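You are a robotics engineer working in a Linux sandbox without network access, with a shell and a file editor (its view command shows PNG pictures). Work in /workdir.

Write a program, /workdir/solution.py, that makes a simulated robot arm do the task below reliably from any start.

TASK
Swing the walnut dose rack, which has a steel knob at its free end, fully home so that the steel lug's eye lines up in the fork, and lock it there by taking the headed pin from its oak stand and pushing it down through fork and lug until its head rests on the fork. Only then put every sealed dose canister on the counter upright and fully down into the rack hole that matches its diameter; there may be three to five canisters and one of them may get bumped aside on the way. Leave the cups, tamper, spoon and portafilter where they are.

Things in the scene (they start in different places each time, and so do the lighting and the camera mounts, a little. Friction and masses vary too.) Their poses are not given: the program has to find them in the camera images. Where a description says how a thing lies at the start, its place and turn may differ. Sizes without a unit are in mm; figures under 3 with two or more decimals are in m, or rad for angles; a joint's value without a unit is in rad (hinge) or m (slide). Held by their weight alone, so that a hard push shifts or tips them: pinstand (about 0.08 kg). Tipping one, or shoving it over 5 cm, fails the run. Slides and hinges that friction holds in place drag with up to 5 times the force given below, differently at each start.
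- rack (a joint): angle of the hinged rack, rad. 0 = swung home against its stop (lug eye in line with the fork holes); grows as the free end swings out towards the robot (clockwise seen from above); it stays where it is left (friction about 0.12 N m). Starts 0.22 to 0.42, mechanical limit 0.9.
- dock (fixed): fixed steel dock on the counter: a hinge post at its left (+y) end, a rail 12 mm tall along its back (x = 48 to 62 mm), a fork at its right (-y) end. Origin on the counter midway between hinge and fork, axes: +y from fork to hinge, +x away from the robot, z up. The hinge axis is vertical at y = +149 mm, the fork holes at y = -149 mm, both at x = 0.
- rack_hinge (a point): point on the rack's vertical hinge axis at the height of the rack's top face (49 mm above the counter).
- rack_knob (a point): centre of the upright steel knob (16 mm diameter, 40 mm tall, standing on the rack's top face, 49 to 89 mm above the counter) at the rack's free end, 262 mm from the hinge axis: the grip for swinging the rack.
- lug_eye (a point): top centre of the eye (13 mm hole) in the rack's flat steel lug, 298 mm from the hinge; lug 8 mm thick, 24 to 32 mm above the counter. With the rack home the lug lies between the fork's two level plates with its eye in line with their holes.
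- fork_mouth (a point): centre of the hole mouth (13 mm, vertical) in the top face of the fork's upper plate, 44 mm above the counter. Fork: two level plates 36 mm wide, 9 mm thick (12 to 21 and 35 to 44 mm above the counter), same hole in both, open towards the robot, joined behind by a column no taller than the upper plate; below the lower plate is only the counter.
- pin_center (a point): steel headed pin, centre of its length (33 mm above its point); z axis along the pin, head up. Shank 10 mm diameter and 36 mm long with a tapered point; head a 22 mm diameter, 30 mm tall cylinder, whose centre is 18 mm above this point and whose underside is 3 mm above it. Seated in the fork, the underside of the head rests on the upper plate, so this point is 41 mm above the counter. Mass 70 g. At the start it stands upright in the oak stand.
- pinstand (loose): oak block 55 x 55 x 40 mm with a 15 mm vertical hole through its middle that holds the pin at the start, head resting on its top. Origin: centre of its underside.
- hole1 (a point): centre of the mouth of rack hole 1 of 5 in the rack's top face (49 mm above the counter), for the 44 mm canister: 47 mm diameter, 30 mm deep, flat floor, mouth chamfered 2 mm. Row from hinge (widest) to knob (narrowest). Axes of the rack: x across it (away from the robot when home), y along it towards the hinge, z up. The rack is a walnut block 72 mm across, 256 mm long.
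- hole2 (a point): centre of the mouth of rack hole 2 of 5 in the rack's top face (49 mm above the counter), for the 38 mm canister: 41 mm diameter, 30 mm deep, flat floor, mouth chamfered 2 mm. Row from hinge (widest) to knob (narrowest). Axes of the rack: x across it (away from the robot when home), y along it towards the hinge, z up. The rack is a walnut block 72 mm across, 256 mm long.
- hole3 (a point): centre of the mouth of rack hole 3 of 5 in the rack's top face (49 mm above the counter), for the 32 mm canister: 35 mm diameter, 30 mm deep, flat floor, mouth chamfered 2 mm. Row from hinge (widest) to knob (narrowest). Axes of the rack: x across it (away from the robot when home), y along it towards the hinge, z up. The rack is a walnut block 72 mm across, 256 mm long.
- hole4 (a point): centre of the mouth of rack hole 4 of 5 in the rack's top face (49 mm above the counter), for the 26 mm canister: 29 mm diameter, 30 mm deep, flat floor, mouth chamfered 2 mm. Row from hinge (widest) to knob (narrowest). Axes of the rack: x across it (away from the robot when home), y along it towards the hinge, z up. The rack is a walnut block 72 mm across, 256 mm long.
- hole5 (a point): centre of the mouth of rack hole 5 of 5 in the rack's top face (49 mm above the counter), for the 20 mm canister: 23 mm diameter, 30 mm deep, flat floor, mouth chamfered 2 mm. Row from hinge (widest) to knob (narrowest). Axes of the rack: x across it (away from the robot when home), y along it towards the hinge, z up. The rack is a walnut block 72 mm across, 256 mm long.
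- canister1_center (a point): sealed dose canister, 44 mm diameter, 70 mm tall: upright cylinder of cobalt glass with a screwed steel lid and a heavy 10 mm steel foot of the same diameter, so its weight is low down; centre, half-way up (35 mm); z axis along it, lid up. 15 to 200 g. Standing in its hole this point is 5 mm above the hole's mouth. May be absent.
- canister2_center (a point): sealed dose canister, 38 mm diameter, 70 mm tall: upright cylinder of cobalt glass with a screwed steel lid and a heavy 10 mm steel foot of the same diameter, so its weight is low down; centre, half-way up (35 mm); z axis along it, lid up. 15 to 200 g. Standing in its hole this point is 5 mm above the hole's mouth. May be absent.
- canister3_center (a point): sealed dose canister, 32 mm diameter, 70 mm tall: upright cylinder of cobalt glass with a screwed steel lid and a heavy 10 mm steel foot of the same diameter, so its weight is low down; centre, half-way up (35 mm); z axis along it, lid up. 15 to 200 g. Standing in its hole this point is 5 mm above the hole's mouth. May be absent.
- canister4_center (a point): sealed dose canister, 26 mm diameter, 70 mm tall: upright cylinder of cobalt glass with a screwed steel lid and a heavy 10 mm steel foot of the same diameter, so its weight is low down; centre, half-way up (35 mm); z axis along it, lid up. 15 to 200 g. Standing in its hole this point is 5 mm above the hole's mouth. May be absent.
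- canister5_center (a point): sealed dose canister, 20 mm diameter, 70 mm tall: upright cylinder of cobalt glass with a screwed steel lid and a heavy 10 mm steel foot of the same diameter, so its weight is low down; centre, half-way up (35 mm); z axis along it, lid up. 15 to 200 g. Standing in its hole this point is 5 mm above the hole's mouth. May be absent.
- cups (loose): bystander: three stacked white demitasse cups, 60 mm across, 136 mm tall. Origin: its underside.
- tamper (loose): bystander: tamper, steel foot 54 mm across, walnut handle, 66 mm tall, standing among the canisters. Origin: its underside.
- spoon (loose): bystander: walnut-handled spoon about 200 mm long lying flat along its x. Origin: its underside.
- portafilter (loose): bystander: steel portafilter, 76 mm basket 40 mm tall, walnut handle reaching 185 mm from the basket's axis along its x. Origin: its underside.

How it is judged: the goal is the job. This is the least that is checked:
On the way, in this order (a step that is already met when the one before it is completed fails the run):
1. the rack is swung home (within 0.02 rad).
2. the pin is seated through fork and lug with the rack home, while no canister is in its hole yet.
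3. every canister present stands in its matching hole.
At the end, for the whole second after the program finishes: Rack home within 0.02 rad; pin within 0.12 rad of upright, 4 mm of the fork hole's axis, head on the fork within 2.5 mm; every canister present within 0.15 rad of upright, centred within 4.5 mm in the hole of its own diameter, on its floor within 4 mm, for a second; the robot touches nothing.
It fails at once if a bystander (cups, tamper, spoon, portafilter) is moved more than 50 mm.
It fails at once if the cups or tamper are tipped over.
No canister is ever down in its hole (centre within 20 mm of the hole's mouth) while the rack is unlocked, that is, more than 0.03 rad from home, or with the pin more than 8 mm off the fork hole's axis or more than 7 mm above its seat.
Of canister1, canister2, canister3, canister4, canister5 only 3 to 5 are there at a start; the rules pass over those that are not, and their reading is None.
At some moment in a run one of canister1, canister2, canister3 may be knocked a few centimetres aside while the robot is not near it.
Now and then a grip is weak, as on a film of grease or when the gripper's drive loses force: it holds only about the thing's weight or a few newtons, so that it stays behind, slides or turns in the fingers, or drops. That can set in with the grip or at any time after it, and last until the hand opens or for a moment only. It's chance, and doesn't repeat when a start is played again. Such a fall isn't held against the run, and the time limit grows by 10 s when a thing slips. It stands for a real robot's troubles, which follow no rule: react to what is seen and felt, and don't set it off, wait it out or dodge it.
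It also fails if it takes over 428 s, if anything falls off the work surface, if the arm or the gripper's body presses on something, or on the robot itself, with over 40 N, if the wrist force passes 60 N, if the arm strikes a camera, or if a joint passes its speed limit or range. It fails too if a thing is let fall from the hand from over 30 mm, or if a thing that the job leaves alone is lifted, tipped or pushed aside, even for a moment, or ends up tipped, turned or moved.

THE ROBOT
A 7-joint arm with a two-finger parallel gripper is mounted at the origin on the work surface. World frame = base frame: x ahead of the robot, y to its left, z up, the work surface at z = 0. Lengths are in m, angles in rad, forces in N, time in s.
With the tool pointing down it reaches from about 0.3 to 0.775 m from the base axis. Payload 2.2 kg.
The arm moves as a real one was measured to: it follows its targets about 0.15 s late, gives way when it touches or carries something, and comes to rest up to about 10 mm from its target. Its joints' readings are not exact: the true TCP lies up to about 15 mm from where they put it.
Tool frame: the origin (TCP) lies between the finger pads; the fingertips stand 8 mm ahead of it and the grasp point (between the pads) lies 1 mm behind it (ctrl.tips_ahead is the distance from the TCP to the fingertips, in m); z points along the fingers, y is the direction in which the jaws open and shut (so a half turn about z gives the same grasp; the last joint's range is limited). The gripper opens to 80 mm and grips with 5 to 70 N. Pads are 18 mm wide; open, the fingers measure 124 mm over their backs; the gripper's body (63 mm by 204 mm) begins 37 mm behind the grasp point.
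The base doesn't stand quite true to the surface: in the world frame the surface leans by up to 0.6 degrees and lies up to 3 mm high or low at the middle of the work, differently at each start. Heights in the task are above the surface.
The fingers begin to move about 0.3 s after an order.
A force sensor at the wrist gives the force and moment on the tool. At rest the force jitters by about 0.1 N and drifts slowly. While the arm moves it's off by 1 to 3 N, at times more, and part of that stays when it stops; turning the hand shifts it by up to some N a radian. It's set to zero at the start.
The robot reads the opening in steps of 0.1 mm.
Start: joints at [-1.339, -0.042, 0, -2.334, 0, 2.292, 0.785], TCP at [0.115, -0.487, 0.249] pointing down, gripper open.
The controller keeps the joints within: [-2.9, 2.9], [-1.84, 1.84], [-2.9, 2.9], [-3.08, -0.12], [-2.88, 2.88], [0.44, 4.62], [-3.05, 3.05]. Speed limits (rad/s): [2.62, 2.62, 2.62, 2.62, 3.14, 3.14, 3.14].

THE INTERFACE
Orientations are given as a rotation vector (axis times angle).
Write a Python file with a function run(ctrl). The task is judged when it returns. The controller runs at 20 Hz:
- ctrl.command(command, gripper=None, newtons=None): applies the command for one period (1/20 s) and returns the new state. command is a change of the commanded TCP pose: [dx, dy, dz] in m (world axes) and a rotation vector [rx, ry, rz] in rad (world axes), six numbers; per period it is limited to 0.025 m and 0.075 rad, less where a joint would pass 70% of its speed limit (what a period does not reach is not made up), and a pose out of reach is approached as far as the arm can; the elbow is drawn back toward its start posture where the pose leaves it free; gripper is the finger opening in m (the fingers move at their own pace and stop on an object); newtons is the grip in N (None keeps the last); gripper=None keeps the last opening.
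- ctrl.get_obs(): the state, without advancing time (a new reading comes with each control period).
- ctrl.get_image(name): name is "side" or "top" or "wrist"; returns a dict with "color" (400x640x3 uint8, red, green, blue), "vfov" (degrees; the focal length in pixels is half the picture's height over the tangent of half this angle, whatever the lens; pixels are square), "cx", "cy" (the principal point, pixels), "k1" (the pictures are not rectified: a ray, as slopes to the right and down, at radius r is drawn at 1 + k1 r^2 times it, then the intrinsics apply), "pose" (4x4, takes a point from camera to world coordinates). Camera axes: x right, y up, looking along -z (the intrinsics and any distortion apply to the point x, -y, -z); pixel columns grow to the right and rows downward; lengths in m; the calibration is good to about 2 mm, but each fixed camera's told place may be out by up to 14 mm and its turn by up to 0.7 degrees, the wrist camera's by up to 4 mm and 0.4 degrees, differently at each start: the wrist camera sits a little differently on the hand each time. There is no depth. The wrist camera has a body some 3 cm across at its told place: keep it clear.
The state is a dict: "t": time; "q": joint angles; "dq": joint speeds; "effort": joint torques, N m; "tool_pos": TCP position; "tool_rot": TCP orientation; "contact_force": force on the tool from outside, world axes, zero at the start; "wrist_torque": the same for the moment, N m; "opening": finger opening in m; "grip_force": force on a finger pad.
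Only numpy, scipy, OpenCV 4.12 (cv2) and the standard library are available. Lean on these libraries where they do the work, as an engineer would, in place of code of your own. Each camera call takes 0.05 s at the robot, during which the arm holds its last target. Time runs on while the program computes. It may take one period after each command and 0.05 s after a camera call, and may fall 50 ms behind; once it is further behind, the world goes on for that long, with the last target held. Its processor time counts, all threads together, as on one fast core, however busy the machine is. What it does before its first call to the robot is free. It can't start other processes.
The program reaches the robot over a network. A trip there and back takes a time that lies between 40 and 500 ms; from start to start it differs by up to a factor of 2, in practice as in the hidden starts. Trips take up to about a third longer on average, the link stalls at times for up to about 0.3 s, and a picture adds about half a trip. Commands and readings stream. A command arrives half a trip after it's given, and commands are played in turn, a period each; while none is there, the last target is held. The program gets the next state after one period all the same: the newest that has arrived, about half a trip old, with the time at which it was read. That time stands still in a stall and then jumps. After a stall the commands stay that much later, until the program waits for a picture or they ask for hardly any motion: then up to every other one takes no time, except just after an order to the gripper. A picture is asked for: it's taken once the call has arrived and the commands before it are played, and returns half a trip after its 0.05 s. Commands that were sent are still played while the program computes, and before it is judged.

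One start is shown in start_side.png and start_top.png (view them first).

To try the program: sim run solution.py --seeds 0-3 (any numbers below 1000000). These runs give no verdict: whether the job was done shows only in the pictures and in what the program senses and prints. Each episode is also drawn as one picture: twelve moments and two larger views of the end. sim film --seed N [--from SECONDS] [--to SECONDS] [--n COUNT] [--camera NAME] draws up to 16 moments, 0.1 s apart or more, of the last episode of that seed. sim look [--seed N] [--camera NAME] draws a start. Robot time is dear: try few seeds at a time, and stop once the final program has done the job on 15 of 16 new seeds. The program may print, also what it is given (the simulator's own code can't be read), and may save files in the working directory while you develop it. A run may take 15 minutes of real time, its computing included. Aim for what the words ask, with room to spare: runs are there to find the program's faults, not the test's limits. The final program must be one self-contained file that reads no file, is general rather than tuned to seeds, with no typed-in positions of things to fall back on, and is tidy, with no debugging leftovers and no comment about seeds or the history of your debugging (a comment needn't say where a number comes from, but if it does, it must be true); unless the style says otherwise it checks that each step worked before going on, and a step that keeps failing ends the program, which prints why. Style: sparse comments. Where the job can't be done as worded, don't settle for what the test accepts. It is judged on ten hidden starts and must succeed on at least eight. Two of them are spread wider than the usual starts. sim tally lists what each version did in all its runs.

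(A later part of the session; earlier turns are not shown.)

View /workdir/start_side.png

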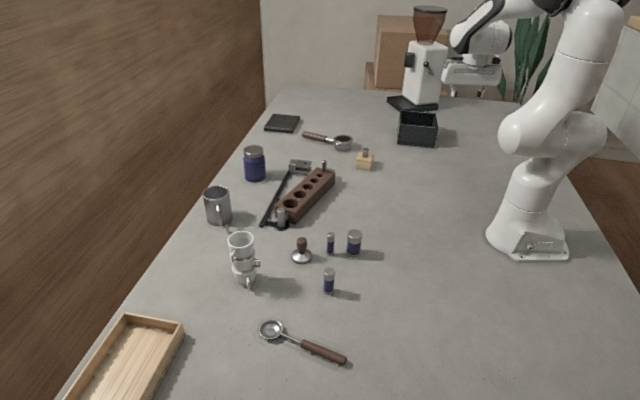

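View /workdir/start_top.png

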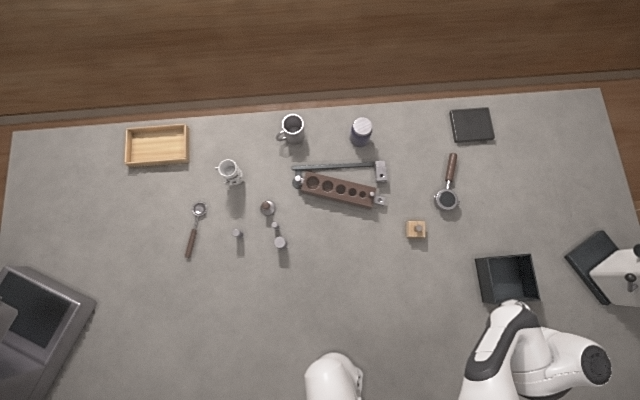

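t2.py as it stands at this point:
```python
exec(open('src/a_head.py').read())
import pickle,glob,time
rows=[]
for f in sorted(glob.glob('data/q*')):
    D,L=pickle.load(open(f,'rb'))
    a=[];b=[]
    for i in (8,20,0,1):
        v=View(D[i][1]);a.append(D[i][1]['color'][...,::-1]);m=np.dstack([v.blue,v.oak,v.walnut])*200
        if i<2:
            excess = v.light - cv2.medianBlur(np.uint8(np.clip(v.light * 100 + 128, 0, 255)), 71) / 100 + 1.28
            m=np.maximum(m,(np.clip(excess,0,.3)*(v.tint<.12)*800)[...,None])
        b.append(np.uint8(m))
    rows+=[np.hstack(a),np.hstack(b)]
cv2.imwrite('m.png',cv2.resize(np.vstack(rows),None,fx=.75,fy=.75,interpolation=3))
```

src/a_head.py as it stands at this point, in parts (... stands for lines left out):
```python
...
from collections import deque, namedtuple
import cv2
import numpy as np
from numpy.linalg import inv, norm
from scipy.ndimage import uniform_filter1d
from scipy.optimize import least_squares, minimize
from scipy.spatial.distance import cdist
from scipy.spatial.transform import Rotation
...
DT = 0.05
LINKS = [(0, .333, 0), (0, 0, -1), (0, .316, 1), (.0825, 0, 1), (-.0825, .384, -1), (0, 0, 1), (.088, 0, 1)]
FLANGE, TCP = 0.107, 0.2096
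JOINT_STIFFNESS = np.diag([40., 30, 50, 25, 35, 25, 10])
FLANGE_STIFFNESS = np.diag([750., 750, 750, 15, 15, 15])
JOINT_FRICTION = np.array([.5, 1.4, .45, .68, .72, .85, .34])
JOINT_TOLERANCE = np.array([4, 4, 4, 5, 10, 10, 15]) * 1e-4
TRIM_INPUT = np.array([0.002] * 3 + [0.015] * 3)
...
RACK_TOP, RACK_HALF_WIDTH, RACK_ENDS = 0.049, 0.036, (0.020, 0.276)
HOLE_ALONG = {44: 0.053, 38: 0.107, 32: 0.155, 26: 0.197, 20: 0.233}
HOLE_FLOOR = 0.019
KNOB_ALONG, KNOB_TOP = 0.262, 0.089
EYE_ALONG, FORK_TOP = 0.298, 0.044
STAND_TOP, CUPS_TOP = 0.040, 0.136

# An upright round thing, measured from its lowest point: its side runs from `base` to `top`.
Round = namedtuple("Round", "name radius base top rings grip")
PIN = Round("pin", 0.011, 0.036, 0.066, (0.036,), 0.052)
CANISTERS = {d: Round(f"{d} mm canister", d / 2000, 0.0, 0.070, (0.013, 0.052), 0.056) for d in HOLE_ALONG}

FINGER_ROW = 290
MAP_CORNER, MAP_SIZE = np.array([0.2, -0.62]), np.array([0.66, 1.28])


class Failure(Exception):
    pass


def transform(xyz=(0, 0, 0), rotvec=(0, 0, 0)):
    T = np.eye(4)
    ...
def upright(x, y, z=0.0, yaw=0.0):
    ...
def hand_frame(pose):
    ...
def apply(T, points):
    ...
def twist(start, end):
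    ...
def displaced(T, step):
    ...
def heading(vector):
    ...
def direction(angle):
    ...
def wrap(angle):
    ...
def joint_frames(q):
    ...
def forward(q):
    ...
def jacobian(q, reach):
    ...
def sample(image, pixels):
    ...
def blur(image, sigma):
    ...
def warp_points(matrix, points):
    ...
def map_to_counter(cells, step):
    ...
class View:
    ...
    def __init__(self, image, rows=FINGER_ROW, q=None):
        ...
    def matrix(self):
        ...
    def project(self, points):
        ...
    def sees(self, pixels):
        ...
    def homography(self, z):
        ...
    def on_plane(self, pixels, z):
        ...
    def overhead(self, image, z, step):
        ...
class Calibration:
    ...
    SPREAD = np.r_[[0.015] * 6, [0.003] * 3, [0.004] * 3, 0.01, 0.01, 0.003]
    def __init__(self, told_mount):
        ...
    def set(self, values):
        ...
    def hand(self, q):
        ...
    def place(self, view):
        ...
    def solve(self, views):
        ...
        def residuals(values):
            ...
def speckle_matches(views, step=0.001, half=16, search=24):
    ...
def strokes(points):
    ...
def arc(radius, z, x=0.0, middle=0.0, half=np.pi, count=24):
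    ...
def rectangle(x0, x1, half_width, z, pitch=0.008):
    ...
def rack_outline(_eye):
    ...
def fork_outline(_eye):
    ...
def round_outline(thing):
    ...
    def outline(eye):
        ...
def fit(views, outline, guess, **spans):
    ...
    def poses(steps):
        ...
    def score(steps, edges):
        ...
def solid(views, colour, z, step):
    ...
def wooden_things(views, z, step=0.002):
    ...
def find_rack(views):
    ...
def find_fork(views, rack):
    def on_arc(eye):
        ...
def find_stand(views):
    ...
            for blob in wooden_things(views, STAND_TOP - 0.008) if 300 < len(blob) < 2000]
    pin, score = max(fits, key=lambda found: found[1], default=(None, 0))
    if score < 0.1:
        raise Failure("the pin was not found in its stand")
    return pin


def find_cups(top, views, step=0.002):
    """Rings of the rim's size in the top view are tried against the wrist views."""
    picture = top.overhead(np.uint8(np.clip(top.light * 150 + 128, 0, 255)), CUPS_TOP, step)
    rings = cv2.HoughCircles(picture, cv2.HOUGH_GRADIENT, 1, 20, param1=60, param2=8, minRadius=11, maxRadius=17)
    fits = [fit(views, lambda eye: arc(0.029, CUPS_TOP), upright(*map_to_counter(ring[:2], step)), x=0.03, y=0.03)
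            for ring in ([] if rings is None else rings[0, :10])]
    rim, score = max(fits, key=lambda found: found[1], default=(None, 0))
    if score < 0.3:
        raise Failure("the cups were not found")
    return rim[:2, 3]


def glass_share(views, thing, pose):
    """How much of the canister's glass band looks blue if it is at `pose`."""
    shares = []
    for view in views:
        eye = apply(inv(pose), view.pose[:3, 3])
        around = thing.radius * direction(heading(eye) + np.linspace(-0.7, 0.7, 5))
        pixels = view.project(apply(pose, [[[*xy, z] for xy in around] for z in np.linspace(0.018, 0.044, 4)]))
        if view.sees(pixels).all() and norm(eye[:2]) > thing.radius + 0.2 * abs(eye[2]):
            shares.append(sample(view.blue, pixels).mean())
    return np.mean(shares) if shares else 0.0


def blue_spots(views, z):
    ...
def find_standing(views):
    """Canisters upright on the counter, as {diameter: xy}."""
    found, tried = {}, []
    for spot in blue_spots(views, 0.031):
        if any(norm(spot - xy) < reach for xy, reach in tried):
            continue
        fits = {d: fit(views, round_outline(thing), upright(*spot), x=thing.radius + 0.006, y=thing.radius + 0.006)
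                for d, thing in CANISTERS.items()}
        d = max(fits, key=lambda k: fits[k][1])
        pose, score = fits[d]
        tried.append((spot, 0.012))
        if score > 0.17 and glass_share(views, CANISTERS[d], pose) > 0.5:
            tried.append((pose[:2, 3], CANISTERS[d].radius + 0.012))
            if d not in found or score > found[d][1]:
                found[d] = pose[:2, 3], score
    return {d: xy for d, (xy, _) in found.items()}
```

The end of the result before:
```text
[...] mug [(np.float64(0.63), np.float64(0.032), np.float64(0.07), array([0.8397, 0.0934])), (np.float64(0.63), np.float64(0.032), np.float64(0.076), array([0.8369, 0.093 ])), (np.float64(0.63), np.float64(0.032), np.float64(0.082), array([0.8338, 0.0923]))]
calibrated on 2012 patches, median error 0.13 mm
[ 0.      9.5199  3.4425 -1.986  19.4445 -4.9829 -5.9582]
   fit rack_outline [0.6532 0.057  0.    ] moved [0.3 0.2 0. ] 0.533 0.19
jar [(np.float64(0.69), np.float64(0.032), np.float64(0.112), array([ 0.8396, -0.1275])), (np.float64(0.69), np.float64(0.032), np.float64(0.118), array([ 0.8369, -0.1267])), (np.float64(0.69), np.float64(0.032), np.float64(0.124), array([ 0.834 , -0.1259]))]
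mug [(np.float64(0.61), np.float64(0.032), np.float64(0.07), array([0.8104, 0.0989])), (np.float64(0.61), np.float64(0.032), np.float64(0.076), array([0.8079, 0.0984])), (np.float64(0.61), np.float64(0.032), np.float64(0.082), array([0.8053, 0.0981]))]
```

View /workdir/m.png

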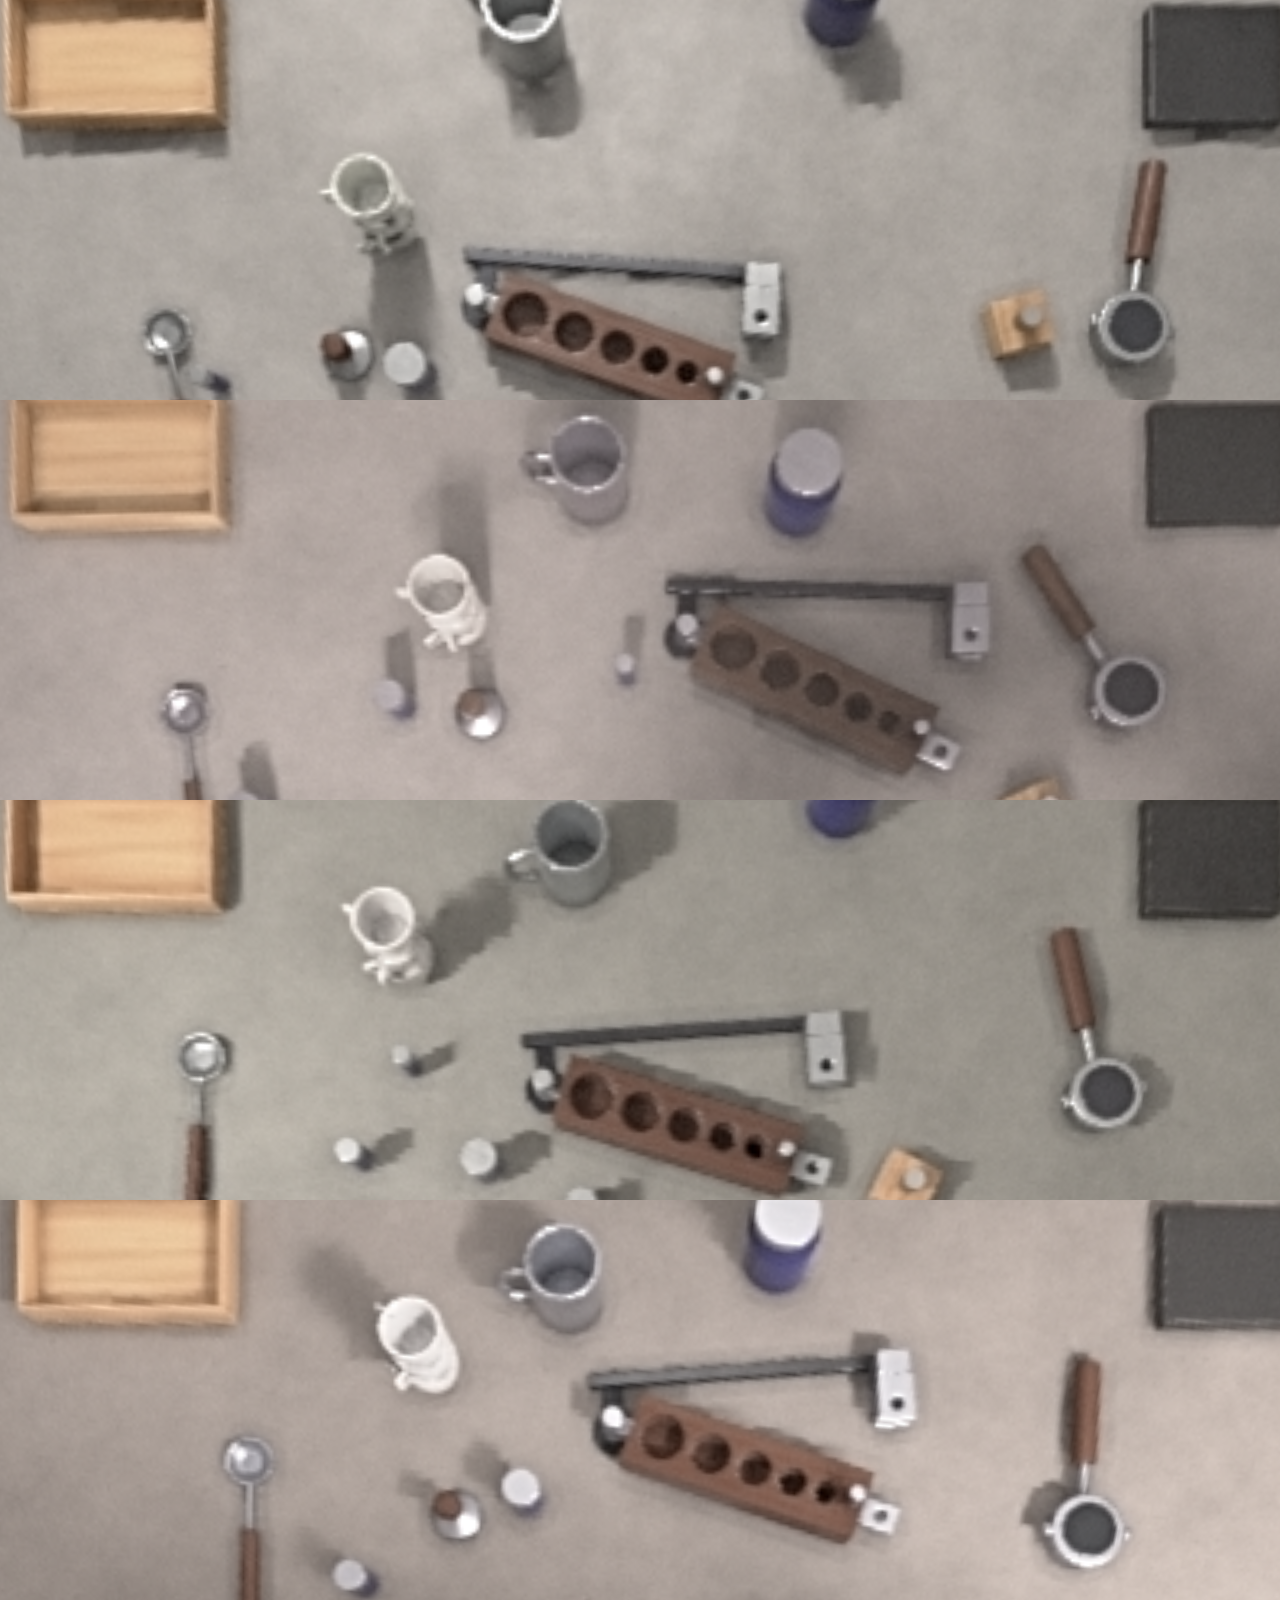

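```bash
cd /workdir; python3 - <<'E'
s=open('src/a_head.py').read()
i=s.index("def find_cups");j=s.index("def glass_share")
s=s[:i]+'''def find_crockery(top, views, fork, step=0.002):
    """Obstacles for the cups and for any mug or jar behind the dock, found by their round rims."""
    def rim(radius, z):
        return lambda _eye: arc(radius, z)

    picture = top.overhead(np.uint8(np.clip(top.light * 150 + 128, 0, 255)), CUPS_TOP, step)
    rings = cv2.HoughCircles(picture, cv2.HOUGH_GRADIENT, 1, 20, param1=60, param2=8, minRadius=11, maxRadius=19)
    rings = [] if rings is None else [upright(*map_to_counter(ring[:2], step)) for ring in rings[0, :20]]
    fits = [fit(views, rim(0.029, CUPS_TOP), ring, x=0.03, y=0.03) for ring in rings]
    cups, score = max(fits, key=lambda found: found[1], default=(None, 0))
    if score < 0.3:
        raise Failure("the cups were not found")
    top_error = fit([top], rim(0.029, CUPS_TOP), cups, x=0.024, y=0.024)[0][:2, 3] - cups[:2, 3]
    obstacles = [(*cups[:2, 3], 0.05, CUPS_TOP)]
    for ring in rings:
        if apply(inv(fork), ring[:3, 3])[1] > 0.09 and norm(ring[:2, 3] - cups[:2, 3]) > 0.06:
            pot, score = fit([top], rim(0.032, 0.11), ring, x=0.02, y=0.02)
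            if score > 0.3:
                obstacles.append((*(pot[:2, 3] - top_error), 0.042, 0.12))
    return obstacles


'''+s[j:]
s=s.replace("if score > 0.17 and glass_share(views, CANISTERS[d], pose) > 0.5","if score > 0.2 and glass_share(views, CANISTERS[d], pose) > 0.3")
s=s.replace("np.array([0.66, 1.28])","np.array([0.72, 1.28])")
open('src/a_head.py','w').write(s)
E
cat > src/c_job.py <<'E'


def hand_clearance(pose, opening, obstacles):
    """Smallest gap between the upright hand and obstacles, given as rows of x, y, radius, top."""
    # Boxes: centre along x, half sizes in x and y, underside above the TCP.
    parts = np.array([[0, 0.011, opening / 2 + 0.017, -0.011], [0, 0.012, opening / 2 + 0.024, 0.010],
                      [0, 0.032, 0.102, 0.034], [0.065, 0.032, 0.028, 0.064]])[:, None]
    local = apply(inv(upright(*pose[:4])), obstacles[:, [0, 1, 3]])
    outside = np.maximum(abs(local[:, :2] - parts[..., :1] * [1, 0]) - parts[..., 1:3], 0)
    return np.maximum(norm(outside, axis=-1) - obstacles[:, 2], 3 * (parts[..., 3] - local[:, 2])).min()


def best_yaw(xyz, opening, obstacles, preferred):
    """The reachable yaw that leaves the hand most room, near `preferred` where there is plenty."""
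    yaws = preferred + np.arange(-6.3, 6.3, 0.05)
    yaws = yaws[abs(yaws - heading(xyz) - np.pi / 4) < 2.7]
    gaps = np.array([hand_clearance([*xyz, yaw], opening, obstacles) for yaw in yaws])
    best = np.argmax(np.minimum(gaps, 0.02) - 0.002 * abs(yaws - preferred))
    if gaps[best] < 0:
        raise Failure(f"no room for the hand at {np.round(xyz, 3)}")
    return yaws[best]


def detour(start, end, radius, obstacles):
    """A via point that keeps a carried thing from passing over others, above all tall ones."""
    offsets = np.stack(np.meshgrid(*[np.linspace(-0.24, 0.24, 17)] * 2), -1).reshape(-1, 2)
    vias = (start + end) / 2 + offsets
    vias = vias[abs(norm(vias, axis=1) - 0.52) < 0.2]

    def cost(via):
        path = np.r_[np.linspace(start, via, 25), np.linspace(via, end, 25)]
        lengths = np.repeat([norm(via - start), norm(end - via)], 25) / 25
        overlap = np.maximum(radius + 0.02 + obstacles[:, 2] - cdist(path, obstacles[:, :2]), 0)
        return lengths @ (1 + overlap @ np.where(obstacles[:, 3] > CARRY_HEIGHT - 0.005, 10000, 300))
    return min(vias, key=cost)


class Slipped(Exception):
    pass


class Job:
    def __init__(self, ctrl):
        self.arm = Arm(ctrl)
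        top = View(ctrl.get_image("top"), rows=400)
        views = self.sweep(SWEEP)
        self.arm.calibration.solve(views)
        self.rack = find_rack(views)
        self.fork = find_fork(views, self.rack)
        self.pin = find_stand(views)
        self.stand = self.pin[:2, 3].copy()
        self.standing, self.loaded = find_standing(views), set()
        self.bystanders = find_crockery(top, views, self.fork)
        self.bystanders += [(*blob.mean(0), 0.019, 0.066) for blob in wooden_things(views, 0.058)
                            if 40 < len(blob) < 400 and norm(blob.mean(0) - self.stand) > 0.05
                            and abs(apply(inv(self.rack), [*blob.mean(0), 0]) - [0.15, 0, 0]).dot([0, 1, 0]) > 0]
        self.held, self.in_hand = None, None
        self.report(f"found canisters {sorted(self.standing)}, rack open by {self.rack_opening():.3f} rad")

    def report(self, text):
        print(f"{self.arm.obs['t']:5.1f} s  {text}")

    def sweep(self, stations):
        views = []
        for azimuth, radius, z, yaw, pitch in stations:
            self.arm.move([*(radius * direction(azimuth)), z, azimuth + yaw, pitch])
            views.append(self.arm.look())
        return views

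    def on_rack(self, along, across=0.0):
        return apply(self.rack, [along, across, 0])[:2]

    def rack_opening(self):
        return wrap(heading(self.fork[:2, 3] - self.rack[:2, 3]) - heading(self.rack[:2, 0]))

    def obstacles(self, without=None):
        """Rows of x, y, radius, top, leaving out whatever stands at `without`."""
        rows = [*self.bystanders, (*self.on_rack(0), 0.014, 0.064), (*self.on_rack(KNOB_ALONG), 0.008, KNOB_TOP),
                (*self.pin[:2, 3], PIN.radius, self.pin[2, 3] + PIN.top)]
        rows += [(*xy, d / 2000, 0.07) for d, xy in self.standing.items()]
        rows += [(*self.on_rack(HOLE_ALONG[d]), d / 2000, HOLE_FLOOR + 0.07) for d in self.loaded]
        return np.array([row for row in rows if without is None or norm(row[:2] - without) > 0.012])

    def yaw_at(self, xy, z, opening, preferred):
        return best_yaw([*xy, z], opening, self.obstacles(xy), preferred)

    def travel(self, xy, z, yaw, pitch=0.0):
        """Moves the empty hand, high enough on the way to pass over everything."""
        here, there = self.arm.target, np.array([*xy, z, yaw, pitch])
        path = np.linspace(here, there, 20)
        if all(hand_clearance(pose, 0.08, self.obstacles()) > 0.02 for pose in path):
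            self.arm.move(there)
        else:
            self.arm.move(*[[*pose[:2], max(pose[2], TRAVEL_HEIGHT), *pose[3:]] for pose in (here, there)], there)

    def rise(self, z, speed=0.15):
        self.arm.move([*self.arm.target[:2], z, *self.arm.target[3:]], speed=speed)

    def look_at(self, xy, yaw, z, ahead=0.02):
        self.travel(xy - ahead * direction(yaw), z, yaw)
        return self.arm.look()

    def grasp(self, xy, z, yaw, diameter, newtons):
        """Lowers the open hand around an upright thing and closes it; False if that went wrong."""
        arm = self.arm
        arm.step(gripper=min(diameter + FINGER_PLAY, 0.08))
        arm.move([*xy, arm.target[2], yaw, 0])
        arm.settle(0.002)
        arm.zero_force()

        def blocked():
            return arm.force[2] > 6
        if arm.move([*xy, z, yaw, 0], speed=0.04, stop=blocked):
            arm.settle(0.001, 2.0, blocked)
        if blocked():
            arm.relax()
            return False
        return abs(arm.fingers(0.0, newtons) - diameter) < 0.0028

    def let_go(self, diameter):
        self.held = None
        self.arm.fingers(min(diameter + FINGER_PLAY, 0.08))
        self.arm.relax()
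        self.rise(self.arm.target[2] + 0.05, 0.08)

    def swing_home(self):
        arm = self.arm
        for attempt in range(4):
            start, swing = heading(self.rack[:2, 0]), self.rack_opening()
            hinge, knob, z = self.rack[:2, 3], self.on_rack(KNOB_ALONG), KNOB_TOP - 0.018
            home = hinge + KNOB_ALONG * direction(start + swing)
            yaw = best_yaw([*home, z], 0.04, self.obstacles(knob), start + swing) - swing
            self.travel(knob, 0.115, yaw)
            if self.grasp(knob, z, yaw, 0.016, 20):
                arm.zero_force()
                arc_path = [[*(hinge + KNOB_ALONG * direction(start + turn)), z, yaw + turn, 0]
                            for turn in np.r_[np.linspace(0, max(swing - 0.03, 0), 8), swing + 0.012 + 0.005 * attempt]]

                def jammed():
                    return norm(arm.force) > 18
                if arm.move(*arc_path[:-1], speed=0.04, stop=jammed) and arm.move(arc_path[-1], speed=0.01, stop=jammed):
                    arm.settle(timeout=1.0, stop=jammed)
            self.let_go(0.016)
            views = [self.look_at(self.on_rack(0.2) + home - knob, start + swing, 0.17, 0.0),
                     self.look_at(self.fork[:2, 3], start + swing, 0.15)]
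            turned, score = fit(views, rack_outline, self.rack @ upright(0, 0, 0, swing), yaw=swing + 0.03)
            if score < 0.2:
                raise Failure("lost sight of the rack")
            self.rack = fit(views, rack_outline, turned, x=0.002, y=0.002, yaw=0.005)[0]
            self.fork = fit(views, fork_outline, self.fork, x=0.002, y=0.002)[0]
            self.report(f"rack is {self.rack_opening():.4f} rad from home")
            if abs(self.rack_opening()) < 0.006:
                return
        raise Failure("the rack would not swing home")

    def pick(self, thing, pose, yaw):
        """Takes an upright thing and lifts it a little."""
        xy, diameter = pose[:2, 3], 2 * thing.radius
        self.travel(xy - 0.01 * direction(yaw), pose[2, 3] + thing.top + 0.04, yaw)
        pose, score = fit([self.arm.look(rows=330)], round_outline(thing), pose, x=0.006, y=0.006)
        self.report(f"DBG pick {thing.name} score {score:.2f} moved {(pose[:2,3]-xy)*1e3}")
        if score < 0.15:
            raise Slipped("is not where it was")
        if not self.grasp(pose[:2, 3], pose[2, 3] + thing.grip, yaw, diameter, GRIP):
            self.report(f"DBG opening {self.arm.obs['opening']}")
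            self.let_go(diameter)
            raise Slipped("was not gripped")
        self.held = thing
        self.in_hand = inv(self.arm.hand) @ upright(*pose[:3, 3], yaw)
        self.report(f"DBG in hand {self.in_hand[:3,3]*1e3} {self.arm.obs['opening']} {self.arm.obs['grip_force']}")
        self.rise(self.arm.target[2] + 0.02, 0.05)
        if self.check_hold() > 0.003:
            self.lower(pose[2, 3])
            self.let_go(diameter)
            raise Slipped("slid in the fingers and was set down again")

    def dropped(self):
        return self.arm.obs["opening"] < 2 * self.held.radius - 0.004

    def check_hold(self):
        """Measures how the held thing sits in the fingers; returns how far it has slid."""
        view = self.arm.look(rows=395)
        if self.dropped():
            raise Slipped("slipped out of the fingers")
        hand = self.arm.calibration.hand(view.q)
        pose, score = fit([view], round_outline(self.held), hand @ self.in_hand, z=0.02)
        slide = (inv(hand @ self.in_hand) @ pose)[2, 3]
        full, s2 = fit([view], round_outline(self.held), pose, x=.004, y=.002, z=0.004, pitch=.1)
        self.report(f"DBG hold slide {slide*1e3:.1f} {score:.2f} full {(inv(hand @ self.in_hand)@full)[:3,3]*1e3} {twist(np.eye(4),inv(pose)@full)[4]:.3f} {s2:.2f} grip {self.arm.obs['grip_force']:.1f}")
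        if abs(slide) > 0.002:
            self.in_hand = inv(hand) @ pose
        return abs(slide)

    def holding_at(self, xy, z, yaw):
        """The hand pose that puts the held thing's lowest point at xy, z."""
        pose = np.array([0, 0, 0, yaw, self.arm.target[4]])
        pose[:3] = [*xy, z] - apply(hand_frame(pose), self.in_hand[:3, 3])
        return pose

    def held_point(self):
        return (self.arm.hand @ self.in_hand)[:3, 3]

    def carry(self, gate, xy, z, yaw, obstacles):
        start, first_yaw = self.held_point()[:2], self.arm.target[3]
        via = detour(start, gate, self.held.radius, obstacles)
        share = norm(via - start) / (norm(via - start) + norm(gate - via) + 1e-6)
        path = [(start, CARRY_HEIGHT, first_yaw), (via, CARRY_HEIGHT, first_yaw + share * (yaw - first_yaw)),
                (gate, CARRY_HEIGHT, yaw), (xy, z, yaw)]
        self.arm.zero_force()
        if not self.arm.move(*[self.holding_at(*point) for point in path], speed=CARRY_SPEED,
                             stop=lambda: self.dropped() or norm(self.arm.force) > 15):
            if not self.dropped():
                raise Failure(f"the {self.held.name} struck something on the way")
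            raise Slipped("was dropped")

    def lower(self, z):
        """Lowers the held thing until it rests at height z or sticks, yielding sideways; returns the gap left."""
        arm = self.arm
        arm.zero_force()
        target = arm.target.copy()
        lowest = target[2] - (self.held_point()[2] - z) - 0.004
        heights = deque(maxlen=24)
        for k in range(400):
            force, gap = arm.force, self.held_point()[2] - z
            heights.append(gap)
            if k%6==0: print("   DBG", f"{gap*1e3:.1f}", arm.error*1e3, force)
            stuck = len(heights) == heights.maxlen and np.ptp(heights) < 0.0004
            if stuck or self.dropped() or (gap < 0.003 and force[2] > 4) or norm(force) > 30:
                break
            target[:2] += 0.0004 * DT * (force[:2] - np.clip(force[:2], -2, 2))
            if force[2] < 12:
                target[2] = max(target[2] - 0.012 * DT, lowest)
            arm.step(target, learn=norm(force) < 2 and target[2] > lowest)
        self.report(f"DBG lowered gap {gap*1e3:.1f} {force}")
        return gap

    def insert(self, xy, mouth, floor, yaw):
        """Puts the held thing, already above the hole, down into it and lets go."""
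        thing = self.held
        for _ in range(3):
            self.check_hold()
            self.arm.move(self.holding_at(xy, mouth + HOVER, yaw), speed=0.03)
            self.arm.settle(0.0008, 2.0)
            if self.lower(floor) < mouth - floor - 0.012 or self.dropped():
                return self.let_go(2 * thing.radius)
            self.report(f"the {thing.name} stuck at the mouth")
            self.arm.move(self.holding_at(xy, mouth + HOVER, yaw), speed=0.03)
        raise Failure(f"the {thing.name} would not go in")

    def is_seated(self, thing, xy, z, views):
        pose, score = fit(views, round_outline(thing), upright(*xy, z), x=0.004, y=0.004, z=0.01)
        off = pose[:3, 3] - [*xy, z]
        self.report(f"DBG seated {thing.name} {off*1e3} {score:.2f}")
        return score > 0.15 and norm(off[:2]) < 0.004 and abs(off[2]) < 0.004

    def lock(self):
        eye, along = (self.fork[:2, 3] * 2 + self.on_rack(EYE_ALONG)) / 3, heading(self.rack[:2, 0])
        seat = FORK_TOP - PIN.base
        for _ in range(4):
            try:
                yaw = self.yaw_at(eye, seat + PIN.grip, 0.022 + FINGER_PLAY, along)
                start = self.pin[:2, 3]
                self.pick(PIN, self.pin, self.yaw_at(start, self.pin[2, 3] + PIN.grip, 0.022 + FINGER_PLAY, yaw))
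                self.carry(eye + 0.03 * direction(along), eye, FORK_TOP + HOVER, yaw, self.obstacles(start))
                self.insert(eye, FORK_TOP, seat, yaw)
            except Slipped as slip:
                self.report(f"the pin {slip}")
                self.let_go(0.022)
            views = [self.look_at(eye, along, 0.14, ahead) for ahead in (0.0, 0.09)]
            if self.is_seated(PIN, eye, seat, views):
                self.pin = upright(*eye, seat)
                return self.report("pin seated")
        raise Failure("the pin could not be seated")

    def refresh(self, views):
        found = find_standing(views)
        for d, xy in found.items():
            if d not in self.loaded and abs(apply(inv(self.rack), [*xy, 0]) - [0.15, 0, 0])[:2].dot([0, 1]) >= 0:
                if d not in self.standing or norm(xy - self.standing[d]) > 0.002:
                    self.report(f"DBG {d} now at {xy*1e3}, was {self.standing.get(d, 0)*1e3}")
                self.standing[d] = xy
        return found

    def load(self, d):
        thing, hole, opening = CANISTERS[d], self.on_rack(HOLE_ALONG[d]), d / 1000 + FINGER_PLAY
        yaw = self.yaw_at(hole, HOLE_FLOOR + thing.grip, opening, heading(self.rack[:2, 0]) + np.pi)
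        view = self.look_at(self.standing[d], self.yaw_at(self.standing[d], thing.grip, opening, yaw), 0.19, 0.0)
        if d not in self.refresh([view]):
            del self.standing[d]
            raise Slipped("is not where it was")
        start = self.standing[d]
        self.pick(thing, upright(*start), self.yaw_at(start, thing.grip, opening, self.arm.target[3]))
        del self.standing[d]
        gate = self.on_rack(HOLE_ALONG[d], -0.065)
        self.carry(gate, hole, RACK_TOP + HOVER + 0.004, yaw, self.obstacles())
        self.insert(hole, RACK_TOP, HOLE_FLOOR, yaw)
        if not self.is_seated(thing, hole, HOLE_FLOOR, [self.look_at(hole, yaw, 0.16)]):
            raise Slipped("is not seen in its hole")
        self.loaded.add(d)
        self.report(f"{thing.name} loaded")

    def load_all(self):
        for _ in range(12):
            if not self.standing:
                self.rise(0.2)
                self.refresh(self.sweep(SWEEP[7:11]))
                if not self.standing:
                    return
            d = min(self.standing, key=lambda k: norm(self.standing[k] - self.on_rack(HOLE_ALONG[k])))
            try:
                self.load(d)
            except Slipped as slip:
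                self.report(f"the {CANISTERS[d].name} {slip}")
                self.let_go(d / 1000)
        raise Failure("the canisters kept slipping")


def run(ctrl):
    try:
        job = Job(ctrl)
        job.swing_home()
        job.lock()
        job.load_all()
        job.report(f"done: rack locked, canisters {sorted(job.loaded)} loaded")
    except Failure as failure:
        print(f"stopped: {failure}")
E
python3 - <<'E'
s=open('/workdir/src/a_head.py').read()
sw=open('/workdir/src/sweep.py').read().split('def sweep')[0]
s=s.replace("FINGER_ROW = 290\n","""GRIP, FINGER_PLAY = 40, 0.018
TRAVEL_HEIGHT, CARRY_HEIGHT, CARRY_SPEED, HOVER = 0.18, 0.078, 0.1, 0.01
"""+sw+"\nFINGER_ROW = 290\n")
open('/workdir/src/a_head.py','w').write(s)
E
cat > src/z_dev.py <<'E'

import pickle,time,os,hashlib
np.set_printoptions(precision=1,suppress=True,linewidth=170)
class Rec:
    def __init__(s,c): s.c=c;s.I=[];s.L=[]
    def get_obs(s): return s.c.get_obs()
    def command(s,*a,**k): o=s.c.command(*a,**k);s.L.append(o);return o
    def get_image(s,n): im=s.c.get_image(n);s.I.append((n,im,len(s.L)));return im
_run=run
def run(ctrl):
    ctrl=Rec(ctrl)
    try:_run(ctrl)
    finally:
        name='data/r'+hashlib.md5(ctrl.I[1][1]['pose'].tobytes()).hexdigest()[:5]+'.pkl';print('log',name)
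        pickle.dump((ctrl.I,ctrl.L),open(name,'wb'))
E
cat src/a_head.py src/b_arm.py src/c_job.py src/z_dev.py > dev.py; sim run dev.py --seeds 1-2
```

```text
seed 1: ran (381.66 s, 2.23 s of it while the program computed)
  peaks (forces smoothed over 0.04 s; joint_speed as a share of its limit): {'wrist_N': 13.49, 'joint_speed': 0.51}
  printed:
    calibrated on 1645 patches, median error 0.12 mm
     54.2 s  found canisters [20, 32, 38, 44], rack open by 0.283 rad
     78.4 s  rack is -0.0008 rad from home
     83.2 s  DBG pick pin score 0.36 moved [-0.1  0.2]
     88.5 s  DBG in hand [-0.9  0.3 52.3] 0.020187999999999998 39.999826529819984
     90.4 s  DBG hold slide 0.2 0.30 full [-1.  -0.1 -2.4] -0.023 0.39 grip 40.0
     96.6 s  DBG hold slide -0.1 0.37 full [-1.  -0.1 -1.9] -0.017 0.47 grip 40.0
       DBG 45.8 [ 0.4  0.6  0.2  4.8 -1.8 -0.6] [0. 0. 0.]
       DBG 45.9 [ 0.3  0.2 -3.5 -0.3 -0.8  0.8] [ 0.  -0.   0.1]
       DBG 45.9 [ 0.3 -0.  -7.1 -2.6 -0.4  0.6] [-0.   0.   0.1]
       DBG 42.4 [ 0.4 -0.1 -7.2 -2.8 -0.6  0.4] [-0.   0.2  0.1]
       DBG 38.5 [ 0.5  0.2 -6.9  1.  -0.7 -0.5] [0.2 0.2 0.1]
       DBG 35.1 [ 0.6  0.3 -7.1  2.2 -0.6 -0.8] [-0.   0.3  0.1]
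       DBG 31.6 [ 0.6  0.2 -7.2  2.3 -0.2 -0.9] [-0.1  0.1  0.2]
       DBG 28.2 [ 0.6  0.  -7.4  0.1  0.2  2.1] [-0.2  0.2  0.1]
       DBG 24.5 [ 0.5 -0.1 -7.3 -0.9  0.4  3.4] [0.  0.3 0.5]
       DBG 20.9 [ 0.4 -0.1 -7.3 -1.   0.6  2.8] [ 0.2 -0.3 -0.1]
       DBG 17.3 [ 0.3 -0.1 -7.3 -1.1  0.6  1.5] [0.1 0.3 0.3]
       DBG 13.7 [ 0.2 -0.2 -7.3 -1.1  0.5  1.1] [-0.1  0.3  0.5]
       DBG 10.1 [ 0.2 -0.1 -7.3  0.5  0.1  0.7] [0.4 0.1 0.2]
       DBG 6.5 [ 0.1 -0.1 -7.3  1.2 -0.1  0.4] [0.2 0.3 0.4]
       DBG 3.1 [ 0.  -0.1 -6.9  1.2 -0.1  0.4] [0.1 0.3 0.2]
       DBG -0.1 [-0.2 -0.  -3.8  1.1  0.4 -1. ] [0.1 0.1 0.5]
       DBG -0.2 [-0.4 -0.  -3.7  0.9  1.2 -1.7] [-0.3 -0.   2.4]
       DBG -0.2 [-0.5 -0.1 -3.7 -0.4  1.8  0.6] [-0.2  0.   2.4]
       DBG -0.2 [-0.5 -0.1 -3.7 -0.9  2.1  1.5] [-0.3 -0.2  2.4]
    104.5 s  DBG lowered gap -0.2 [-0.2 -0.1  2.3]
    110.9 s  DBG seated pin [ 0.5 -0.2 -0.9] 0.36
    110.9 s  pin seated
    118.0 s  the 38 mm canister is not where it was
    126.9 s  DBG pick 44 mm canister score 0.31 moved [ 0.1 -0.3]
    133.4 s  DBG in hand [ 0.6  0.4 56.9] 0.043363 39.99852776527405
    135.6 s  DBG hold slide -0.2 0.36 full [-0.7  0.3 -1.2] -0.003 0.46 grip 40.0
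    142.7 s  DBG hold slide -0.7 0.44 full [-0.1  0.4 -1.2] -0.012 0.57 grip 40.0
       DBG 40.5 [ 0.1 -0.1 -0.5 -3.1 -1.2  0.6] [0. 0. 0.]
       DBG 40.6 [ 0.  -0.1 -4.2 -3.3 -0.5  0.4] [ 0.1 -0.1  0.2]
       DBG 40.1 [-0.1  0.4 -7.3  1.7  0.4 -0.4] [-0.  -0.   0.1]
       DBG 36.0 [ 0.   0.7 -6.8  4.   0.4 -0.1] [-0.4  0.3  0.4]
       DBG 32.5 [ 0.2  0.  -6.9  1.7  0.1 -0.4] [-0.5 -0.3  0.7]
       DBG 28.9 [ 0.2  0.1 -6.9 -1.2 -0.4  0.9] [-0.1 -0.3  0.3]
       DBG 25.6 [ 0.3 -0.1 -7.2 -1.9 -0.3  0.8] [ 0.2 -0.4  0.3]
       DBG 21.8 [ 0.4  0.  -7.  -1.6  0.   0.8] [ 0.4 -0.4  0.4]
       DBG 18.3 [ 0.5  0.3 -7.1  0.2  0.5 -1.6] [0.1 0.  0.2]
       DBG 14.9 [ 0.5  0.4 -7.3  1.   1.3 -2.6] [ 0.1 -0.1  0.5]
       DBG 11.6 [ 0.5  0.4 -7.6  1.1  1.9 -2.7] [ 0.4 -0.4  0.6]
       DBG 7.7 [ 0.6  0.3 -7.3  0.9  1.4 -2.9] [ 0.2 -0.3  0.4]
       DBG 4.1 [ 0.5  0.3 -7.3  0.4  0.8 -2.6] [ 0.1 -0.3  0.3]
       DBG 0.6 [ 0.5  0.2 -5.1  0.3  0.3 -2.4] [-0.3 -0.3 -0.1]
       DBG -0.2 [ 0.1 -0.  -4.3  0.1  1.1  1.2] [-0.5 -0.4  2.9]
       DBG -0.2 [ 0.1  0.  -4.3  0.1  1.1  2.8] [-0.4 -0.5  3.2]
       DBG -0.2 [ 0.1  0.  -4.3 -1.1  0.9  3.4] [-0.5 -0.5  3.3]
       DBG -0.2 [ 0.1  0.  -4.3 -1.6  0.8  3.6] [-0.4 -0.5  3.4]
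    149.0 s  DBG lowered gap -0.2 [-0.5 -0.5  3.4]
    153.9 s  DBG seated 44 mm canister [ 0.  -1.1 -3.2] 0.57
    153.9 s  44 mm canister loaded
    158.0 s  DBG 38 now at [415.9 192. ], was 0.0
    161.7 s  DBG pick 20 mm canister score 0.36 moved [-0.3  0.1]
    167.8 s  DBG in hand [-0.5 -0.5 56.8] 0.019157999999999998 39.97800988610834
    169.8 s  DBG hold slide -0.2 0.34 full [-1.1 -0.8 -3.9] -0.037 0.45 grip 40.0
    178.9 s  DBG hold slide -0.3 0.43 full [-0.4 -0.7 -2.5] -0.030 0.54 grip 40.0
       DBG 40.7 [ 0.1 -0.3 -0.7 -3.7 -0.   2.4] [0. 0. 0.]
       DBG 40.7 [ 0.1 -0.1 -4.3 -2.1  0.2  0.2] [-0.1 -0.  -0.1]
       DBG 40.4 [ 0.1  0.2 -7.6  1.2 -0.3 -1.4] [ 0.  -0.1  0.2]
       DBG 36.3 [ 0.3  0.3 -7.1  2.8 -1.   0.4] [-0.1  0.1  0.3]
       DBG 32.9 [ 0.3 -0.2 -7.3  1.4 -0.5  0.4] [ 0.2 -0.1  0.2]
       DBG 29.3 [ 0.3 -0.1 -7.3 -1.9 -0.2  1.8] [0.1 0.3 0.2]
       DBG 25.7 [ 0.4 -0.3 -7.3 -2.5  0.2  1.7] [-0.1  0.2 -0. ]
       DBG 22.3 [ 0.4 -0.2 -7.5 -1.9  0.5  1.2] [0.1 0.3 0.4]
       DBG 18.7 [ 0.6 -0.1 -7.5 -0.2  0.4 -1. ] [-0.1  0.3  0.3]
       DBG 15.0 [ 0.8  0.  -7.4  0.6  0.5 -1.9] [ 0.1 -0.1  0.2]
       DBG 11.6 [ 0.8  0.  -7.6  0.9  0.7 -1.9] [-0.1 -0.1  0.1]
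       DBG 7.9 [ 0.7  0.1 -7.5  1.1  0.6 -2. ] [-0.   0.3  0.2]
       DBG 4.3 [ 0.5  0.1 -7.5  1.2  0.4 -1.9] [ 0.3 -0.2  0.3]
       DBG 0.8 [ 0.4  0.1 -5.5  0.8  0.3 -1.8] [0.2 0.1 0.2]
       DBG 0.1 [-0.1  0.2 -4.8  0.6  1.6 -1.6] [-0.4  0.1  3.3]
       DBG 0.1 [-0.2  0.2 -4.8  0.5  1.8 -1.6] [-0.6 -0.   3.4]
       DBG 0.1 [-0.2  0.2 -4.8  0.5  1.8 -0.7] [-0.5  0.   3.3]
       DBG 0.1 [-0.2  0.2 -4.8  0.5  1.9  0. ] [-0.5 -0.1  3.4]
    185.2 s  DBG lowered gap 0.1 [-0.5 -0.1  3.4]
    189.8 s  DBG seated 20 mm canister [ 0.8 -2.1 -5.6] 0.55
    189.8 s  the 20 mm canister is not seen in its hole
    199.8 s  DBG pick 38 mm canister score 0.29 moved [0.4 0.2]
    204.8 s  DBG in hand [-0.5 -0.3 56.1] 0.037286 39.999074935913086
    207.1 s  DBG hold slide 1.9 0.29 full [-2.4 -0.4 -1.3] -0.002 0.48 grip 40.0
    212.1 s  DBG hold slide 2.0 0.40 full [-1.6 -0.1  0.1] 0.001 0.49 grip 40.0
       DBG 39.8 [ 0.4 -0.7  0.2 -1.6 -0.4  0.2] [0. 0. 0.]
       DBG 39.9 [ 0.3 -0.6 -3.5 -0.  -0.3  0.5] [-0. -0. -0.]
       DBG 39.7 [ 0.4 -0.5 -6.9  1.1 -0.5 -0.4] [ 0.1 -0.   0.2]
       DBG 35.7 [ 0.5  0.6 -6.5  0.2 -1.7  1.8] [-0.3 -0.3 -0.1]
       DBG 32.0 [ 0.5 -0.1 -6.4 -2.9 -1.3  1.9] [-0.2 -0.1  0.1]
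       DBG 28.5 [ 0.5 -0.  -6.5 -3.2 -0.7  2. ] [-0.1 -0.1  0.2]
       DBG 25.0 [ 0.5  0.1 -6.6 -1.7 -0.2  0.4] [-0.6  0.4 -0.1]
       DBG 21.6 [ 0.2  0.2 -6.8 -0.2  0.6  0.6] [0.3 0.2 0.2]
       DBG 17.9 [ 0.1  0.3 -6.7  0.5  0.8  0.5] [-0.   0.4 -0.1]
       DBG 14.4 [ 0.1  0.2 -6.8  0.6  0.6  0.2] [-0.2  0.6 -0.1]
       DBG 10.6 [ 0.3 -0.2 -6.6  0.2  0.  -0.3] [ 0.1 -0.2 -0.1]
       DBG 7.0 [ 0.2 -0.1 -6.6 -0.6 -0.2  0.3] [-0.3 -0.1 -0.3]
       DBG 3.5 [ 0.2 -0.1 -6.7 -0.6 -0.1  0.2] [-0.1  0.2  0. ]
       DBG 2.2 [-0.3 -0.2 -6.  -0.7  1.2  0.2] [-0.5 -0.1  2.5]
    218.6 s  DBG lowered gap 2.1 [-0.9 -0.2  4.3]
    223.5 s  DBG seated 38 mm canister [ 1.1 -2.4 -3.1] 0.53
    223.5 s  38 mm canister loaded
    230.5 s  DBG pick 32 mm canister score 0.31 moved [0.1 0. ]
    236.6 s  DBG in hand [-0.3 -0.7 56.7] 0.031312 39.94916476076469
    238.6 s  DBG hold slide -0.2 0.33 full [-0.3 -0.8 -1.7] -0.016 0.47 grip 40.0
    246.6 s  DBG hold slide -0.1 0.36 full [ 0.1 -0.8 -1.6] -0.020 0.48 grip 40.0
       DBG 40.2 [ 0.2 -0.7 -0.2 -4.4 -0.9  0.3] [0. 0. 0.]
       DBG 40.2 [ 0.  -0.4 -3.8 -3.3 -0.1 -0.3] [ 0.2 -0.2 -0.2]
       DBG 39.8 [ 0.   0.  -7.   1.7  0.   0.2] [ 0.1  0.  -0.1]
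       DBG 35.8 [ 0.2  0.3 -6.6  3.8 -0.4  0.5] [ 0.1 -0.2 -0.1]
       DBG 32.3 [ 0.2 -0.1 -6.7  0.9 -0.2  0.9] [-0.1 -0.1 -0.4]
       DBG 28.7 [ 0.2 -0.1 -6.7 -1.7 -0.2  1.9] [-0.  -0.  -0.2]
       DBG 25.2 [ 0.3 -0.2 -6.8 -2.3 -0.   2. ] [-0.  -0.1  0.1]
       DBG 21.7 [ 0.4 -0.1 -6.9 -1.2  0.3  0.7] [-0.1 -0.  -0.2]
       DBG 18.1 [ 0.5  0.1 -6.9  1.   0.5 -2.3] [-0.  -0.5 -0.4]
       DBG 14.5 [ 0.7  0.3 -6.9  1.8  0.7 -3.1] [ 0.1 -0.5  0.2]
       DBG 10.9 [ 0.7  0.3 -6.9  1.9  0.8 -3. ] [-0.3  0.3  0.3]
       DBG 7.4 [ 0.6  0.2 -7.   1.   0.7 -2.7] [ 0.  -0.  -0.1]
       DBG 3.8 [ 0.4  0.2 -7.   0.5  0.5 -2.6] [-0.2  0.1  0.2]
       DBG 0.1 [ 0.3  0.2 -4.3  0.7  0.4 -1.3] [ 0.2 -0.2  0.1]
       DBG -0.3 [-0.2  0.  -3.9  0.6  2.1  1.5] [-0.4 -0.2  2.5]
       DBG -0.3 [-0.3 -0.  -3.9  0.3  2.4  1.9] [-0.5 -0.3  3. ]
       DBG -0.3 [-0.3  0.  -3.9 -2.3  2.4  3.2] [-0.6 -0.3  3. ]
       DBG -0.3 [-0.3  0.  -3.9 -2.5  2.4  3.3] [-0.5 -0.3  3. ]
    252.8 s  DBG lowered gap -0.3 [-0.5 -0.3  3. ]
    257.7 s  DBG seated 32 mm canister [ 0.8 -0.9 -4.6] 0.55
    257.7 s  the 32 mm canister is not seen in its hole
    274.6 s  DBG 20 now at [579.  -59.9], was 0.0
    274.6 s  DBG 32 now at [568.9  23.7], was 0.0
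    282.9 s  DBG pick 32 mm canister score 0.29 moved [-0.5 -5.6]
    289.0 s  DBG opening 0.029046
    291.2 s  the 32 mm canister was not gripped
    297.6 s  DBG pick 32 mm canister score 0.27 moved [-0.4 -2.9]
    303.7 s  DBG in hand [ 0.2 -0.9 58.7] 0.030796999999999998 40.162091065017194
    305.7 s  DBG hold slide 9.5 0.17 full [ 2.  -0.3  5.9] 0.129 0.30 grip 40.0
       DBG 27.9 [-0.1  0.  -1.1  0.8 -0.7 -1. ] [0. 0. 0.]
       DBG 27.9 [-0.   0.  -4.7  0.8 -0.7 -1. ] [-0.1 -0.   0. ]
       DBG 26.8 [-0.1  0.  -7.2  0.8  0.1 -1. ] [-0.3  0.2  0.4]
       DBG 22.7 [-0.   0.  -6.8  0.7  1.7 -1. ] [-0.2 -0.   0.2]
       DBG 19.3 [-0.1  0.1 -6.9  0.8  1.6 -1. ] [-0.2 -0.2  0.3]
       DBG 15.7 [-0.   0.1 -7.   0.8  1.4 -0.9] [ 0.  -0.1  0.1]
       DBG 12.3 [-0.1  0.2 -7.1  0.9  1.1 -0.8] [-0.1  0.  -0. ]
       DBG 9.5 [-0.2  0.2 -7.9  0.8  1.2 -0.5] [-1.2  0.2  1.6]
       DBG 9.4 [ -0.1   0.2 -11.4   0.7   1.   -0.4] [-1.8  0.1  5.4]
       DBG 9.3 [ -0.2   0.2 -14.4   0.7   1.1  -0.3] [-2.3 -0.1  8.9]
       DBG 9.2 [ -0.5   0.2 -14.3   0.6   2.6  -0.3] [-2.4 -0.5 12.3]
    308.9 s  DBG lowered gap 9.2 [-2.8 -0.4 14. ]
    311.0 s  the 32 mm canister slid in the fingers and was set down again
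    317.4 s  DBG pick 32 mm canister score 0.29 moved [-0.6 -4.3]
    323.4 s  DBG in hand [ 0.4 -1.3 58.9] 0.029869999999999997 39.35779720544815
    325.4 s  DBG hold slide 8.9 0.17 full [ 2.7 -0.3 16.4] 0.071 0.32 grip 39.4
       DBG 27.3 [-0.3  0.  -1.2 -0.3 -1.3  0.6] [0. 0. 0.]
       DBG 27.3 [-0.3  0.  -4.8 -0.3 -1.3  0.6] [-0.1  0.2  0.1]
       DBG 26.3 [-0.2  0.  -7.5 -0.4  1.2  0.6] [-0.1 -0.1  0.5]
       DBG 22.1 [-0.2  0.1 -6.9 -0.4  3.2  0.7] [-0.  -0.4  0.2]
       DBG 19.0 [-0.2  0.1 -7.3 -0.3  3.3  0.8] [-0.3  0.   0.3]
       DBG 15.1 [-0.3  0.2 -7.1 -0.2  2.1  0.8] [-0.1 -0.3  0.2]
       DBG 11.6 [-0.3  0.2 -7.2 -0.2  1.5  0.8] [-0.4 -0.1  0.6]
       DBG 8.9 [-0.5  0.2 -8.1 -0.2  1.6  0.8] [-1.  -0.1  2.3]
       DBG 8.8 [ -0.4   0.2 -11.6  -0.2   1.4   0.8] [-1.5 -0.1  5.4]
       DBG 8.7 [ -0.4   0.2 -13.9  -0.2   1.4   0.8] [-2.  -0.6  8.8]
       DBG 8.5 [ -0.6   0.2 -13.8  -0.2   2.3   0.8] [-2.4 -0.8 12.3]
    328.6 s  DBG lowered gap 8.5 [-2.5 -0.6 13. ]
    330.7 s  the 32 mm canister slid in the fingers and was set down again
    337.7 s  DBG pick 32 mm canister score 0.27 moved [-0.8 -2.3]
    341.1 s  DBG opening 0.049955
    343.0 s  the 32 mm canister was not gripped
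    347.1 s  DBG 32 now at [568.6  22.6], was [565.9  22.7]
    349.4 s  DBG pick 32 mm canister score 0.29 moved [-3.  -4.6]
    352.7 s  DBG opening 0.049955
    354.7 s  the 32 mm canister was not gripped
    358.7 s  DBG 32 now at [566.6  22.2], was [568.6  22.6]
    361.0 s  DBG pick 32 mm canister score 0.28 moved [-0.6 -1.9]
    364.3 s  DBG opening 0.049955
    366.2 s  the 32 mm canister was not gripped
    372.7 s  DBG pick 32 mm canister score 0.26 moved [-0.7 -1.6]
    376.0 s  DBG opening 0.049955
    378.0 s  the 32 mm canister was not gripped
    stopped: the canisters kept slipping
    log data/r08d3e.pkl
seed 2: ran (52.01 s, 1.23 s of it while the program computed)
  peaks (forces smoothed over 0.04 s; joint_speed as a share of its limit): {'wrist_N': 1.32, 'joint_speed': 0.51}
  printed:
    calibrated on 1869 patches, median error 0.11 mm
    stopped: the pin was not found in its stand
    log data/r88685.pkl
seed 1 drawn, picture: /workdir/pics/film_12_1.png
seed 2 drawn, picture: /workdir/pics/film_12_2.png
2 run
```

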